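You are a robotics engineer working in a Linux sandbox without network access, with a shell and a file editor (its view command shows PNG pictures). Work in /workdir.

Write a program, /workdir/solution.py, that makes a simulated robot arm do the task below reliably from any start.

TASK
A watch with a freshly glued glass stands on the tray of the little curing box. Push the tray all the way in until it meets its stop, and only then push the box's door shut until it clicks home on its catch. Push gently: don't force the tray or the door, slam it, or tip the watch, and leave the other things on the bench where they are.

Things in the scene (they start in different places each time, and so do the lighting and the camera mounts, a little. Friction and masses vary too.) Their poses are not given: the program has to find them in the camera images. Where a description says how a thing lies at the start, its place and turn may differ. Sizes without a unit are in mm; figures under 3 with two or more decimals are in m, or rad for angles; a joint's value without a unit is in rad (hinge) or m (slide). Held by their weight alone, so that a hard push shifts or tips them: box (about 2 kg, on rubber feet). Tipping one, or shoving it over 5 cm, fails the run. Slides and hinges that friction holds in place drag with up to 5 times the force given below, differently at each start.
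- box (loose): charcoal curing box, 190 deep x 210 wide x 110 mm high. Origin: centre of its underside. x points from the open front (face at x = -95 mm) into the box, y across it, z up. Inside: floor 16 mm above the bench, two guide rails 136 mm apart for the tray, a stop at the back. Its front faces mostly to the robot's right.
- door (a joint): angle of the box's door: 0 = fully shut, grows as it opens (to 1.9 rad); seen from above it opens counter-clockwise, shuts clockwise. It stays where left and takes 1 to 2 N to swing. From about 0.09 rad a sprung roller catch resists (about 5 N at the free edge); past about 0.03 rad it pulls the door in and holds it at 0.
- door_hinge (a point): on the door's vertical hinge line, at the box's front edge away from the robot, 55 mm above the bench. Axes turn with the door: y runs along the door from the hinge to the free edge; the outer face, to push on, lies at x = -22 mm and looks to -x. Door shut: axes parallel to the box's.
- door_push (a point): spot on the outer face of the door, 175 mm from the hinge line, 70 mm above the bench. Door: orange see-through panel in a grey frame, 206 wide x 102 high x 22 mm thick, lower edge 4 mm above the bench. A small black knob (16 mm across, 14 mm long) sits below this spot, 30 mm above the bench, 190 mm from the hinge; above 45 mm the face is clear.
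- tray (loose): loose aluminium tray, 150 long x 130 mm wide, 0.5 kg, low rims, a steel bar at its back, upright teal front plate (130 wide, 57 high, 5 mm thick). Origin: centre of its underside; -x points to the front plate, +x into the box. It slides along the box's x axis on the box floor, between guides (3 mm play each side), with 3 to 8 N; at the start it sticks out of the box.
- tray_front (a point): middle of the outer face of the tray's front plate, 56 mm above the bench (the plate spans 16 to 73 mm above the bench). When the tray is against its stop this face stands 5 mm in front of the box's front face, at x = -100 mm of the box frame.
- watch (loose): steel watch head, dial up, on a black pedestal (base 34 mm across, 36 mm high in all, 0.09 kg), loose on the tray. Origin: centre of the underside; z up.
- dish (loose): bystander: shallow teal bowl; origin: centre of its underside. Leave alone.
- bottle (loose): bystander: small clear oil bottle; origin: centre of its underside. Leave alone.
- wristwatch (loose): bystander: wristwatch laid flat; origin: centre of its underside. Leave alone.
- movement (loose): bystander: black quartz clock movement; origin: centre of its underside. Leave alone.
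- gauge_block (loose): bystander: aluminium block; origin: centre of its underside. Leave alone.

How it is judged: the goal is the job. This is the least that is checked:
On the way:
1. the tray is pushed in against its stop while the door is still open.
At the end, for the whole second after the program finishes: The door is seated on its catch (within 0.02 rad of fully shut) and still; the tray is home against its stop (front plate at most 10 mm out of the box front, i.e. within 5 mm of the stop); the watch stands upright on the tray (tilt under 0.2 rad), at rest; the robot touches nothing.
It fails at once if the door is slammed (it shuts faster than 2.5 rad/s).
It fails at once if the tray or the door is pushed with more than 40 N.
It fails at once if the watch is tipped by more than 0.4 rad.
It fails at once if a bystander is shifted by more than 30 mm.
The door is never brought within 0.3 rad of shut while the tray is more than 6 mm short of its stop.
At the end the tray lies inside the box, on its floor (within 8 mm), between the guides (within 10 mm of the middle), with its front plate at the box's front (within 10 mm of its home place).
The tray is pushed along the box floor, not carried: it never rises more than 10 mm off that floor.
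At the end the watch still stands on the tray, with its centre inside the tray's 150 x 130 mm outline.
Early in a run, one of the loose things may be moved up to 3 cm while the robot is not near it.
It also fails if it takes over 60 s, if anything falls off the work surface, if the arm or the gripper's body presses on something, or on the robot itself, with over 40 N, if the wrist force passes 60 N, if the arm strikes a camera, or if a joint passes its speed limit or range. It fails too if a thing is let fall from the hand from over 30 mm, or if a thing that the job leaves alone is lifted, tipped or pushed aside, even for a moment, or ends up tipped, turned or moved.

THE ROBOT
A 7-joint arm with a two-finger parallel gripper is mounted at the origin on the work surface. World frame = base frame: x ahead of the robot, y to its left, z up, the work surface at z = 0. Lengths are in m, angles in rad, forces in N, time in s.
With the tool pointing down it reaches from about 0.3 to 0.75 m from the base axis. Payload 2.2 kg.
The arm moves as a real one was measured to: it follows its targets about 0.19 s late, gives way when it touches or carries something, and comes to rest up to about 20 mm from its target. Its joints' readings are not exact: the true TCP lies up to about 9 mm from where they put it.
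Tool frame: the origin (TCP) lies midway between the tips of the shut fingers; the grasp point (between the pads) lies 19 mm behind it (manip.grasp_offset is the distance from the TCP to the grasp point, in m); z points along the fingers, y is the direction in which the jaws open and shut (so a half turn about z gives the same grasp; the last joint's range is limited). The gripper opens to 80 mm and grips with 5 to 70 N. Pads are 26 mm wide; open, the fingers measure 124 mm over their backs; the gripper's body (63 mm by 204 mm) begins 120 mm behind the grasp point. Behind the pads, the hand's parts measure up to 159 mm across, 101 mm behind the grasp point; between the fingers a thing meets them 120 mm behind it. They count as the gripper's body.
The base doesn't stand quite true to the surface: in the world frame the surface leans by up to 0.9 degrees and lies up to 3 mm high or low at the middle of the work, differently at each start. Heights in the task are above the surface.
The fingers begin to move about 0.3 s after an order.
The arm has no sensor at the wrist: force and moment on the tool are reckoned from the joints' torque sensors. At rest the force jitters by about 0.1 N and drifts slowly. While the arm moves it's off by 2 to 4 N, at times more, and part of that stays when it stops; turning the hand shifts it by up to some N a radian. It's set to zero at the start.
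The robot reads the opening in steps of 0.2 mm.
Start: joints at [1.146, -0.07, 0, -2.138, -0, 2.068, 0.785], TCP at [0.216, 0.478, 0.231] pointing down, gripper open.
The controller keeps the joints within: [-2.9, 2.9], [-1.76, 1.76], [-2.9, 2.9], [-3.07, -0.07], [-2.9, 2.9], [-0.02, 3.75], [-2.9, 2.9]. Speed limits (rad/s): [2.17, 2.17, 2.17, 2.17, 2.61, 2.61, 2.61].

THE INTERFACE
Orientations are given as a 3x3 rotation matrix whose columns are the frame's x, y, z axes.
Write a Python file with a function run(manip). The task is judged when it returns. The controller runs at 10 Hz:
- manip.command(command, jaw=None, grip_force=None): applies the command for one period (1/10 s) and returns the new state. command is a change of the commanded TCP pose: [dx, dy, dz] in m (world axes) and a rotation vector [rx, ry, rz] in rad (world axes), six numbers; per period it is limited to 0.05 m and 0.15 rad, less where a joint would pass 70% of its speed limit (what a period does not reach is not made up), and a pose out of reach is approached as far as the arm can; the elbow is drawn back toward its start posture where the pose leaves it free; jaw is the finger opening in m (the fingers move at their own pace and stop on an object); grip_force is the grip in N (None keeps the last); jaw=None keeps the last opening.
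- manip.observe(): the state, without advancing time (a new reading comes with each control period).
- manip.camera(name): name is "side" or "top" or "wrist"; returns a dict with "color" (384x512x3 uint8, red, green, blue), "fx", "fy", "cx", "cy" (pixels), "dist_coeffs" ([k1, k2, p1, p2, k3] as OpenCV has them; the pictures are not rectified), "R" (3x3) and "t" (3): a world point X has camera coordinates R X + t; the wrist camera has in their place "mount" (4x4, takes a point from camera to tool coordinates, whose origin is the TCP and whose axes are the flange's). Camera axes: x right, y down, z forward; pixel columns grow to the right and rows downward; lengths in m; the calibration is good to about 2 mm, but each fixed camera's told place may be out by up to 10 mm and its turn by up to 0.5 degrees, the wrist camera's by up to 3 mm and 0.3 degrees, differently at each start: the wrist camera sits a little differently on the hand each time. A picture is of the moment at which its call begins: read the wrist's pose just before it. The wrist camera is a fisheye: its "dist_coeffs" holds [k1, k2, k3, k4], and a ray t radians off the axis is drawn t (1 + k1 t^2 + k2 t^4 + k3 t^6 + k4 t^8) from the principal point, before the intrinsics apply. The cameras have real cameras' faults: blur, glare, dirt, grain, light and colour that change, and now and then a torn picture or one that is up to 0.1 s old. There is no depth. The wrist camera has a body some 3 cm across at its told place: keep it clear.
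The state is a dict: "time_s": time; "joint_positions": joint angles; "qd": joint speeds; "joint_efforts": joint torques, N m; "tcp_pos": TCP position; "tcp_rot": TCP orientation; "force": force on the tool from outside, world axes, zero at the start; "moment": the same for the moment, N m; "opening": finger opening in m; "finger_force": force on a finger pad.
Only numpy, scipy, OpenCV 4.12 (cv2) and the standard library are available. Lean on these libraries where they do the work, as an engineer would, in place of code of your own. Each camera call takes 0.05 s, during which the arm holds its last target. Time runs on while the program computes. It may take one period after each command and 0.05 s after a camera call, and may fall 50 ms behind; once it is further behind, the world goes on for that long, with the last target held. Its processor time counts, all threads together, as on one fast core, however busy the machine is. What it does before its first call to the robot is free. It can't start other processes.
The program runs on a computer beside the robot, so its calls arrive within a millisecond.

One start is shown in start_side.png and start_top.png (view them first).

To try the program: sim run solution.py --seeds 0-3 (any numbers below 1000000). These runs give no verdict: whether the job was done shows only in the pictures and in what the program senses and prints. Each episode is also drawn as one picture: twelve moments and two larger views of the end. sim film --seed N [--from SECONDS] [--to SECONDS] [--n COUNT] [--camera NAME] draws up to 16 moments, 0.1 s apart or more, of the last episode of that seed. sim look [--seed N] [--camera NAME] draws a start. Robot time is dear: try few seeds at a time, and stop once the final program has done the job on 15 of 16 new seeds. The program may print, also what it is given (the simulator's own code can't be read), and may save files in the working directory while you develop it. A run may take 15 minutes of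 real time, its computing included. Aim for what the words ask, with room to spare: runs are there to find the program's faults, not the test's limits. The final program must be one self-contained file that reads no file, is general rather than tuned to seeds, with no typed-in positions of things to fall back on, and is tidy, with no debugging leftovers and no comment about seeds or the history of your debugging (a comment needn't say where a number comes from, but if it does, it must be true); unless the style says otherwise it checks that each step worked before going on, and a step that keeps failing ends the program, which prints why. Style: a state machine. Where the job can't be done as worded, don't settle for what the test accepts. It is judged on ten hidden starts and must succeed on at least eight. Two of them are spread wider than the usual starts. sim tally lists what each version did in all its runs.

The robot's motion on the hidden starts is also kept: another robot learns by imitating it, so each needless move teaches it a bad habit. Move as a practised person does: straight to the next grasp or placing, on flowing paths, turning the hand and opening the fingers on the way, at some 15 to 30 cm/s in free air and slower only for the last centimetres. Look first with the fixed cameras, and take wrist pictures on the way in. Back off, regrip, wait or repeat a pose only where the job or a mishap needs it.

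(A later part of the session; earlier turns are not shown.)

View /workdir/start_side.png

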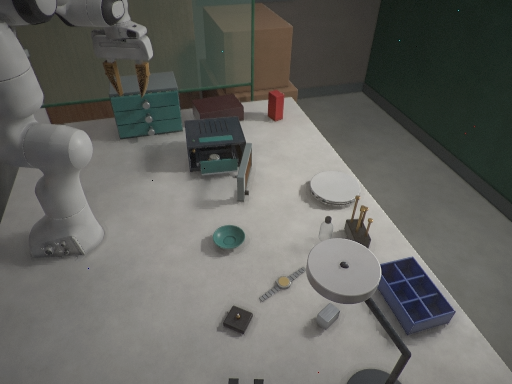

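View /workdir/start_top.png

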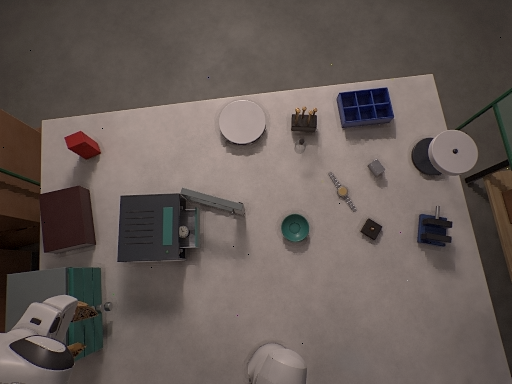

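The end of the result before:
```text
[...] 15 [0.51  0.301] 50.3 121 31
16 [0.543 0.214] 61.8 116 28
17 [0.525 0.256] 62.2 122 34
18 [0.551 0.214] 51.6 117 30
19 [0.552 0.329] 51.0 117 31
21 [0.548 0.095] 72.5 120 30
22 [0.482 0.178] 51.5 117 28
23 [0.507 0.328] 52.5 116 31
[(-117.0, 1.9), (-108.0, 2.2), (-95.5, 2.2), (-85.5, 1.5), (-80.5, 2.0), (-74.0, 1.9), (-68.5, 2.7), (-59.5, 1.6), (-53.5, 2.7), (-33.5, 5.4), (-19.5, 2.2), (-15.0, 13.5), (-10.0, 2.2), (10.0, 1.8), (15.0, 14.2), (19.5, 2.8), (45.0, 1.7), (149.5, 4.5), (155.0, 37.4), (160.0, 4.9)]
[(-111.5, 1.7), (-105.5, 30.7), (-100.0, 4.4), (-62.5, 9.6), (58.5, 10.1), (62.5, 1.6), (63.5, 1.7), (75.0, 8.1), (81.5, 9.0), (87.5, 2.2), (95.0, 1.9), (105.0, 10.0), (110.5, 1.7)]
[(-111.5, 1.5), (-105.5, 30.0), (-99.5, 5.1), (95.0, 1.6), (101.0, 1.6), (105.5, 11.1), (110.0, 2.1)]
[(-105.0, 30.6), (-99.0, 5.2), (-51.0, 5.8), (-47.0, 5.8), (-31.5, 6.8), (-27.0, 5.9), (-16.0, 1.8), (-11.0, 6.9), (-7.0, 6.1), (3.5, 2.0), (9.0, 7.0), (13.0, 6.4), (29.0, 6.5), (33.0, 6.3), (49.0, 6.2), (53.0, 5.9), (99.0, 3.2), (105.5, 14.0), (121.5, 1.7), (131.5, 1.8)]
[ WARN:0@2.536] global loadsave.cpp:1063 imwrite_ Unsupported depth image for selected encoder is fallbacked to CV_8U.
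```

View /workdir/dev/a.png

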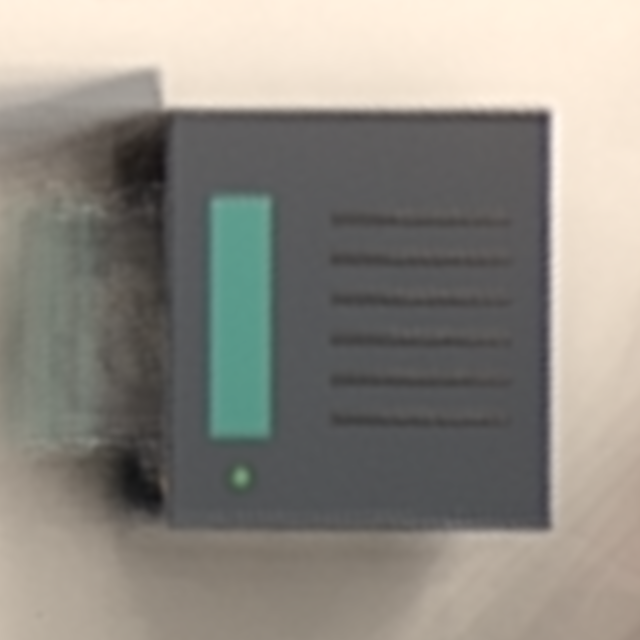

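```bash
cd /workdir; cat > dev/vision.py <<'E'
from dataclasses import dataclass, replace

import cv2
import numpy as np
from scipy.spatial.transform import Rotation

cv2.setNumThreads(1)

# ---------------------------------------------------------------- geometry (m)
# Blocks are (low corner, high corner) in the frame named.
BOX = np.array([[-0.095, -0.105, 0.004], [0.095, 0.105, 0.110]])      # box frame
LABEL = np.array([[-0.075, -0.060, 0.110], [-0.045, 0.060, 0.110]])   # teal strip on the lid
PLATE = np.array([[-0.100, -0.065, 0.016], [-0.095, 0.065, 0.073]])   # box frame, tray home
HINGE = np.array([-0.098, -0.104, 0.0])                               # box frame
DOOR = np.array([[-0.022, 0.0, 0.004], [0.0, 0.206, 0.106]])          # hinge frame
DOOR_MAX = 1.9
# Rough outline of the shut hand in the tool frame, to tell what it hides from the cameras.
HAND = [np.array([[-0.018, -0.020, -0.05], [0.018, 0.020, 0.004]]),
        np.array([[-0.022, -0.036, -0.14], [0.022, 0.036, -0.05]]),
        np.array([[-0.036, -0.108, -0.25], [0.036, 0.108, -0.132]])]


def pose(position, rotation=np.eye(3)):
    T = np.eye(4)
    T[:3, :3], T[:3, 3] = rotation, position
    return T


def turn(yaw):
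    c, s = np.cos(yaw), np.sin(yaw)
    return np.array([[c, -s, 0], [s, c, 0], [0, 0, 1]])


def apply(T, points):
    return np.asarray(points) @ T[:3, :3].T + T[:3, 3]


def box_frame(box):
    """box is [x, y, z, yaw]."""
    return pose(box[:3], turn(box[3]))


def door_frame(box, angle):
    return box_frame(box) @ pose(HINGE, turn(angle))


def outline(block, axis, side, spacing=0.008):
    """Points along the rim of one face of a block, and the outward direction at each."""
    points, outward = [], []
    u, v = [a for a in range(3) if a != axis]
    for along, across in ((u, v), (v, u)):
        length = block[1, along] - block[0, along]
        n = max(2, round(length / spacing))
        for end in (0, 1):
            p = np.tile(block[side], (n, 1))
            p[:, along] = block[0, along] + length * (np.arange(n) + 1) / (n + 1)
            p[:, across] = block[end, across]
            points.append(p)
            outward.append(np.tile(np.eye(3)[across] * (2 * end - 1), (n, 1)))
    return np.vstack(points), np.vstack(outward)


# ---------------------------------------------------------------- vision
class View:
    """One calibrated picture, split into brightness and 'tealness'."""

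    def __init__(self, shot, tool):
        self.K = np.array([[shot["fx"], 0, shot["cx"]], [0, shot["fy"], shot["cy"]], [0, 0, 1]])
        self.dist = np.asarray(shot["dist_coeffs"], float)
        self.on_wrist = "mount" in shot
        self.T = np.linalg.inv(tool @ shot["mount"]) if self.on_wrist else pose(shot["t"], shot["R"])
        self.eye = np.linalg.inv(self.T)[:3, 3]
        self.tool = tool
        rgb = cv2.GaussianBlur(shot["color"].astype(np.float32), (5, 5), 0.8)
        middle = rgb[96:288:4, 128:384:4].reshape(-1, 3)
        level = middle.sum(1)
        bench = np.median(middle[level >= np.percentile(level, 60)], axis=0) + 1
        self.grey = cv2.transform(rgb, (np.array([0.3, 0.5, 0.2]) / bench)[None])
        self.teal = cv2.transform(rgb, (np.array([-1.0, 0.8, 0.2]) / bench)[None])

    def project(self, points):
        X = apply(self.T, points).reshape(-1, 3)
        X[:, 2] = np.maximum(X[:, 2], 1e-3)
        if self.on_wrist:
            uv = cv2.fisheye.distortPoints((X[:, :2] / X[:, 2:])[None], self.K, self.dist)
        else:
            uv = cv2.projectPoints(X, np.zeros(3), np.zeros(3), self.K, self.dist)[0]
        return uv.reshape(np.shape(points)[:-1] + (2,))

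    def normals(self, points, along, outward):
        """Pixels of edge points, and the edge's unit normals in the picture, pointing outward."""
        uv, ahead, out = self.project(np.stack([points, points + 1e-3 * along, points + 1e-3 * outward]))
        n = (ahead - uv)[..., ::-1] * [1, -1]
        n *= np.where(np.sum(n * (out - uv), -1, keepdims=True) < 0, -1, 1)
        return uv, n / (np.linalg.norm(n, axis=-1, keepdims=True) + 1e-12)

    def sees(self, points, blocks):
        """Which points are in the picture, hidden neither by the (frame, block)s nor by the hand."""
        X = apply(self.T, points)
        uv = self.project(points)
        seen = (X[..., 2] > 0.35 * np.linalg.norm(X, axis=-1)) & np.all((uv > 4) & (uv < [507, 379]), -1)
        for frame, block in blocks + [(self.tool, part) for part in HAND]:
            inverse = np.linalg.inv(frame)
            eye = apply(inverse, self.eye)
            ray = apply(inverse, points) - eye + 1e-12
            a, b = (block[0] - eye) / ray, (block[1] - eye) / ray
            enter, leave = np.minimum(a, b).max(-1), np.maximum(a, b).min(-1)
            seen &= ~((enter < leave) & (leave > 0) & (enter < 1))
        return seen

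    def plan_view(self, corner, step, size):
        """Brightness and tealness resampled on a level square grid that starts at corner."""
        grid_to_camera = np.column_stack([self.T[:3, 0] * step, self.T[:3, 1] * step, apply(self.T, corner)])
        rectify = cv2.fisheye.initUndistortRectifyMap if self.on_wrist else cv2.initUndistortRectifyMap
        maps = rectify(self.K, self.dist, np.eye(3), np.linalg.inv(grid_to_camera), (size, size), cv2.CV_32FC1)
        return [cv2.remap(image, *maps, cv2.INTER_LINEAR) for image in (self.grey, self.teal)]


def sample(image, uv):
    return cv2.remap(image, uv.astype(np.float32), None, cv2.INTER_LINEAR, borderMode=cv2.BORDER_REPLICATE)


def search_box(view, centre, reach, yaws, step=0.005):
    """Coarse box pose: match a drawing of the lid, at each yaw, against the plan view."""
    half = round(0.125 / step)
    span = round(reach / step) + half
    corner = np.array([centre[0] - span * step, centre[1] - span * step, centre[2] + BOX[1, 2]])
    grey, teal = view.plan_view(corner, step, 2 * span + 1)
    cells = np.dstack(np.meshgrid(*2 * [np.arange(-half, half + 1) * step]))
    best = (-np.inf, None)
    for yaw in yaws:
        local = cells @ turn(yaw)[:2, :2]
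        lid, label = [np.clip(np.minimum(local - b[0, :2], b[1, :2] - local).min(-1) / step + 0.5, 0, 1)
                      .astype(np.float32) for b in (BOX, LABEL)]
        score = (cv2.matchTemplate(grey, 0.4 * label - lid, cv2.TM_CCOEFF_NORMED)
                 + cv2.matchTemplate(teal, label, cv2.TM_CCOEFF_NORMED))
        _, peak, _, cell = cv2.minMaxLoc(score)
        if peak > best[0]:
            best = (peak, np.array([*(corner[:2] + (np.array(cell) + half) * step), centre[2], yaw]))
    return best[1]


def fit_box(view, box):
    """Refine a box pose on the edges of the lid and its label; None if they are not there."""
    rim, rim_out = outline(BOX, 2, 1, 0.012)
    eye = apply(np.linalg.inv(box_frame(box)), view.eye)
    against_bench = (np.sum((eye - rim) * rim_out, 1) < 0.01) & (rim_out[:, 0] > -0.5)
    label, label_out = outline(LABEL, 2, 1, 0.006)
    local = np.vstack([label, rim[against_bench]])
    outward = np.vstack([label_out, rim_out[against_bench]])
    is_label = np.arange(len(local)) < len(label)
    seen = view.sees(apply(box_frame(box), local), [])
    if np.sum(seen & is_label) < 0.5 * len(label):
        return None
    local, outward, is_label = local[seen], outward[seen], is_label[seen]
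    free = [0, 1, 2, 3] if view.on_wrist else [0, 1, 3]    # only a close view tells the height
    box = box.copy()
    for reach in (7, 4, 3) if view.on_wrist else (4, 3, 2):
        out = outward @ turn(box[3]).T
        uv, n = view.normals(apply(box_frame(box), local), np.cross([0, 0, 1], out), out)
        offsets = np.arange(-reach - 1, reach + 1.1, 0.5)
        across = uv[:, None] + offsets[:, None] * n[:, None]
        profile = np.where(is_label[:, None], -sample(view.teal, across), sample(view.grey, across))
        rise = profile[:, 4:] - profile[:, :-4]
        strength = rise.max(1)
        crest = np.maximum(rise - 0.7 * strength[:, None], 0) + 1e-9
        miss = crest @ offsets[2:-2] / crest.sum(1)
        moved = view.project(np.stack([apply(box_frame(box + 1e-4 * np.eye(4)[i]), local) for i in free]))
        J = np.sum((moved - uv) * n, -1).T / 1e-4
        found = strength > 0.04
        weight = found * 1.0
        for _ in range(4):
            change = np.linalg.lstsq(J * weight[:, None], miss * weight, rcond=None)[0]
            residual = miss - J @ change
            weight = found / np.sqrt(1 + (residual / 0.6) ** 2)
        box[free] += change
    agree = found & (np.abs(residual) < 1.2)
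    view.q=(agree[is_label].mean(),agree.mean())
    return box if agree[is_label].mean() > 0.6 and agree.mean() > 0.55 else None


def tray_scores(view, box, door, travels):
    """How well the teal plate's outline shows with the tray out by each of travels."""
    frame = box_frame(box)
    local, outward = outline(PLATE, 0, 0)
    along = np.cross([1, 0, 0], outward)
    top = outward[:, 2] > 0.5
    local[top, 0] = PLATE[1, 0]
    points = apply(frame, local - travels[:, None, None] * [1, 0, 0])
    uv, n = view.normals(points, along @ frame[:3, :3].T, outward @ frame[:3, :3].T)
    contrast = sample(view.teal, uv - n) - sample(view.teal, uv + n)
    seen = view.sees(points, [(door_frame(box, door), DOOR)])
    return np.sum(contrast * seen, 1) / len(local)


def door_scores(view, box, angles):
    """How well the door's top and free edge show at each of angles."""
    top, top_out = outline(DOOR, 2, 1)
    end, end_out = outline(DOOR, 1, 1)
    local, outward = np.vstack([top, end]), np.vstack([top_out, end_out])
    along = np.vstack([np.cross([0, 0, 1], top_out), np.cross([0, 1, 0], end_out)])
    edge = np.unique(np.hstack([along, outward]), axis=0, return_inverse=True)[1].ravel()
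    frames = np.stack([door_frame(box, a) for a in angles])
    spin = frames[:, :3, :3].transpose(0, 2, 1)
    points = local @ spin + frames[:, None, :3, 3]
    uv, n = view.normals(points, along @ spin, outward @ spin)
    contrast = np.clip(sample(view.grey, uv + n) - sample(view.grey, uv - n), -0.15, 0.15) * view.sees(points, [])
    return np.abs(contrast @ np.eye(edge.max() + 1)[edge]).sum(1) / len(local)
E
cat > dev/draw.py <<'E'
from vision import *
import itertools
def draw(im,view,box,door,ext,S):
    def blk(T,b,col):
        C=np.array(list(itertools.product((0,1),repeat=3)))
        for i in range(8):
            for j in range(i):
                if np.abs(C[i]-C[j]).sum()==1:
                    a=b[C[i],[0,1,2]];c=b[C[j],[0,1,2]]
                    uv=view.project(apply(T,np.linspace(a,c,12)))
                    cv2.polylines(im,[(((uv+.5)*S-.5)*16).astype(np.int32)],False,col,1,cv2.LINE_AA,4)
    blk(box_frame(box),np.array([[-.095,-.105,.11],BOX[1]]),(0,255,255));blk(box_frame(box),LABEL,(0,0,255))
    if ext is not None: blk(box_frame(box),PLATE-[ext,0,0],(255,0,255))
    if door is not None: blk(door_frame(box,door),DOOR,(255,100,0))
def crop(shot,view,box,door,ext,S=3,w=480,h=400):
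    im=cv2.resize(shot['color'][...,::-1],None,fx=S,fy=S,interpolation=cv2.INTER_CUBIC)
    draw(im,view,box,door,ext,S)
    c=view.project(apply(box_frame(box),[[-.11,0,.06]]))[0]*S
    return cv2.getRectSubPix(im,(w,h),(float(c[0]),float(c[1])))
E
cat > dev/t1.py <<'E'
import pickle,time
from draw import *
T={'top':[],'side':[]}
A=np.arange(0,1.95,.02);E=np.arange(-.01,.13,.002)
for i in range(24):
    d=pickle.load(open(f'data/g{i}.pkl','rb'));tool=pose(d['state']['tcp_pos'],d['state']['tcp_rot'])
    t0=time.time()
    v=View(d['top'][0],tool)
    b0=search_box(v,[.5,.1,0],.4,np.radians(np.arange(15,166,7.5)));t1=time.time()
    b=fit_box(v,b0);t2=time.time()
    s=View(d['side'][0],tool)
    bs=fit_box(s,search_box(s,b,.04,[b[3]]))
    w=View(d['wrist'][0],tool)
    bw=fit_box(w,search_box(w,b,.04,[b[3]]))
    if bs is None: print('side fail',s.q);bs=b
    t3=time.time();dt=door_scores(v,b,A);t4=time.time();ds=door_scores(s,bs,A);a=A[(dt+ds).argmax()]
    et=tray_scores(v,b,a,E);es=tray_scores(s,bs,a,E);e=E[(et+es).argmax()]
    print(i,b.round(3),np.round(v.q,2),((bs-b)*1e3).round(),np.round(s.q,2),None if bw is None else ((bw-b)*1e3).round(),'door %.2f %.2f (%.3f %.3f) tray %.3f %.3f (%.3f %.3f)'%(A[dt.argmax()],A[ds.argmax()],dt.max(),ds.max(),E[et.argmax()],E[es.argmax()],et.max(),es.max()),np.round([t1-t0,t2-t1,t4-t3],3))
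    T['top'].append(crop(d['top'][0],v,b,a,e));T['side'].append(crop(d['side'][0],s,bs,a,e))
for n,t in T.items(): cv2.imwrite(f'dev/m_{n}.png',np.vstack([np.hstack(t[j:j+4]) for j in (0,4,8)]))
E
OMP_NUM_THREADS=1 python3 dev/t1.py
```

```text
0 [0.527 0.3   0.    0.853] [1. 1.] [-12.   1.   0. -13.] [1.  0.8] [-2.  2. 10. 15.] door 1.54 1.56 (0.087 0.103) tray 0.028 0.028 (0.041 0.065) [0.029 0.002 0.015]
1 [0.528 0.341 0.    1.465] [1. 1.] [  6. -29.   0.   4.] [1.   0.82] [15. -5.  6. 10.] door 1.32 1.32 (0.130 0.099) tray 0.048 0.044 (0.076 0.115) [0.024 0.002 0.014]
2 [0.517 0.383 0.    0.911] [1.   0.96] [-3. 11.  0. 13.] [1.   0.79] [-6.  1. 13.  5.] door 1.46 1.42 (0.093 0.081) tray 0.036 0.034 (0.063 0.050) [0.023 0.002 0.011]
3 [0.439 0.349 0.    1.23 ] [1. 1.] [  1. -14.   0.  40.] [1.  0.7] [ 7. 15.  7. -9.] door 1.24 1.18 (0.097 0.120) tray 0.048 0.046 (0.062 0.068) [0.023 0.002 0.01 ]
4 [0.505 0.362 0.    0.892] [1. 1.] [-1.  3.  0. -5.] [1.   0.77] [12.  9.  7. 20.] door 1.46 1.46 (0.081 0.099) tray 0.050 0.050 (0.057 0.058) [0.023 0.002 0.01 ]
5 [0.614 0.346 0.    1.028] [1. 1.] [-1. 19.  0. -2.] [1.   0.75] [ 8. 11. 10. 11.] door 1.20 0.00 (0.099 0.098) tray 0.050 0.054 (0.058 0.070) [0.024 0.002 0.01 ]
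6 [0.495 0.382 0.    1.098] [1.   0.96] [11. 18.  0. 25.] [1.  0.7] [13.  7. 12.  3.] door 1.62 1.58 (0.103 0.102) tray 0.040 0.040 (0.061 0.055) [0.023 0.002 0.009]
7 [0.606 0.276 0.    1.001] [1. 1.] [-4. 16.  0.  3.] [1.   0.92] [10.  9. 13.  4.] door 1.34 1.32 (0.106 0.090) tray 0.028 0.030 (0.068 0.057) [0.023 0.002 0.011]
8 [0.518 0.33  0.    1.36 ] [1.   0.99] [ -5. -13.   0.   7.] [1.   0.85] [ 2. 13. 10.  6.] door 1.56 1.54 (0.127 0.122) tray 0.048 0.046 (0.055 0.060) [0.024 0.002 0.01 ]
9 [0.552 0.316 0.    1.353] [1. 1.] [-22.  -3.   0.  17.] [1.   0.82] None door 1.50 1.48 (0.139 0.130) tray 0.026 0.022 (0.075 0.099) [0.023 0.002 0.01 ]
10 [0.597 0.24  0.    0.94 ] [1. 1.] [-2. 25.  0. -1.] [1. 1.] [ 6.  7.  5. 17.] door 1.42 1.44 (0.101 0.102) tray 0.060 0.062 (0.067 0.064) [0.024 0.002 0.009]
11 [0.616 0.305 0.    0.872] [1. 1.] [14.  7.  0.  5.] [1.   0.88] [15. 11. 10. 13.] door 1.26 1.28 (0.083 0.095) tray 0.026 0.026 (0.046 0.050) [0.024 0.002 0.01 ]
12 [0.545 0.368 0.    0.966] [1.   0.98] [-16.   0.   0.  26.] [1.   0.73] [5. 5. 8. 5.] door 1.34 1.34 (0.100 0.106) tray 0.056 0.056 (0.077 0.070) [0.026 0.002 0.01 ]
13 [0.618 0.365 0.    1.019] [1. 1.] [-12.  -5.   0. -30.] [1.   0.71] [-41.  24.  10.  22.] door 1.24 1.28 (0.097 0.090) tray 0.026 0.024 (0.066 0.061) [0.024 0.002 0.011]
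14 [0.482 0.38  0.    1.417] [1. 1.] [ -2. -25.   0. -11.] [1.   0.79] None door 1.46 1.46 (0.110 0.117) tray 0.042 0.038 (0.064 0.096) [0.023 0.002 0.01 ]
15 [0.548 0.347 0.    0.88 ] [1. 1.] [-3. -8.  0. -9.] [0.98 0.74] None door 1.44 1.44 (0.110 0.084) tray 0.062 0.060 (0.062 0.064) [0.024 0.002 0.01 ]
16 [0.569 0.267 0.    1.077] [1.   0.98] [ 7.  5.  0. -2.] [1.   0.86] None door 1.46 1.46 (0.114 0.108) tray 0.066 0.064 (0.076 0.100) [0.023 0.002 0.01 ]
17 [0.553 0.309 0.    1.088] [1. 1.] [ 4. -5.  0. -3.] [1.  0.8] [20. -2. 13.  6.] door 1.30 1.32 (0.100 0.101) tray 0.050 0.050 (0.056 0.052) [0.023 0.002 0.01 ]
18 [0.588 0.261 0.    0.904] [1. 1.] [-1. 22.  0. 14.] [1.   0.95] None door 1.60 1.56 (0.115 0.092) tray 0.040 0.044 (0.066 0.082) [0.023 0.002 0.01 ]
19 [0.591 0.374 0.    0.896] [1. 1.] [-3. -1.  0. 17.] [1.   0.71] [-6.  1. 17. -0.] door 1.34 1.32 (0.076 0.087) tray 0.036 0.036 (0.070 0.059) [0.024 0.002 0.01 ]
20 [0.458 0.312 0.    1.194] [1.   0.99] [  2. -13.   0.  -2.] [1.   0.81] [ 9. 17.  8. -2.] door 1.38 1.36 (0.108 0.113) tray 0.064 0.060 (0.064 0.057) [0.023 0.002 0.01 ]
21 [0.567 0.153 0.    1.27 ] [1. 1.] [-1.  9.  0.  1.] [1. 1.] None door 1.40 1.40 (0.134 0.124) tray 0.024 0.026 (0.038 0.057) [0.024 0.002 0.01 ]
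22 [0.52  0.225 0.    0.906] [1. 1.] [-15. -23.   0. -18.] [1. 1.] [ 1. -2.  7.  8.] door 1.48 1.50 (0.116 0.093) tray 0.024 0.020 (0.076 0.066) [0.023 0.002 0.01 ]
23 [0.546 0.373 0.    0.92 ] [1.   0.93] [-18.  -0.   0.  19.] [1.  0.7] [ 3. 14. 12.  7.] door 1.46 1.46 (0.097 0.108) tray 0.030 0.026 (0.069 0.063) [0.024 0.002 0.01 ]
```

View /workdir/dev/m_top.png

View /workdir/dev/m_side.png

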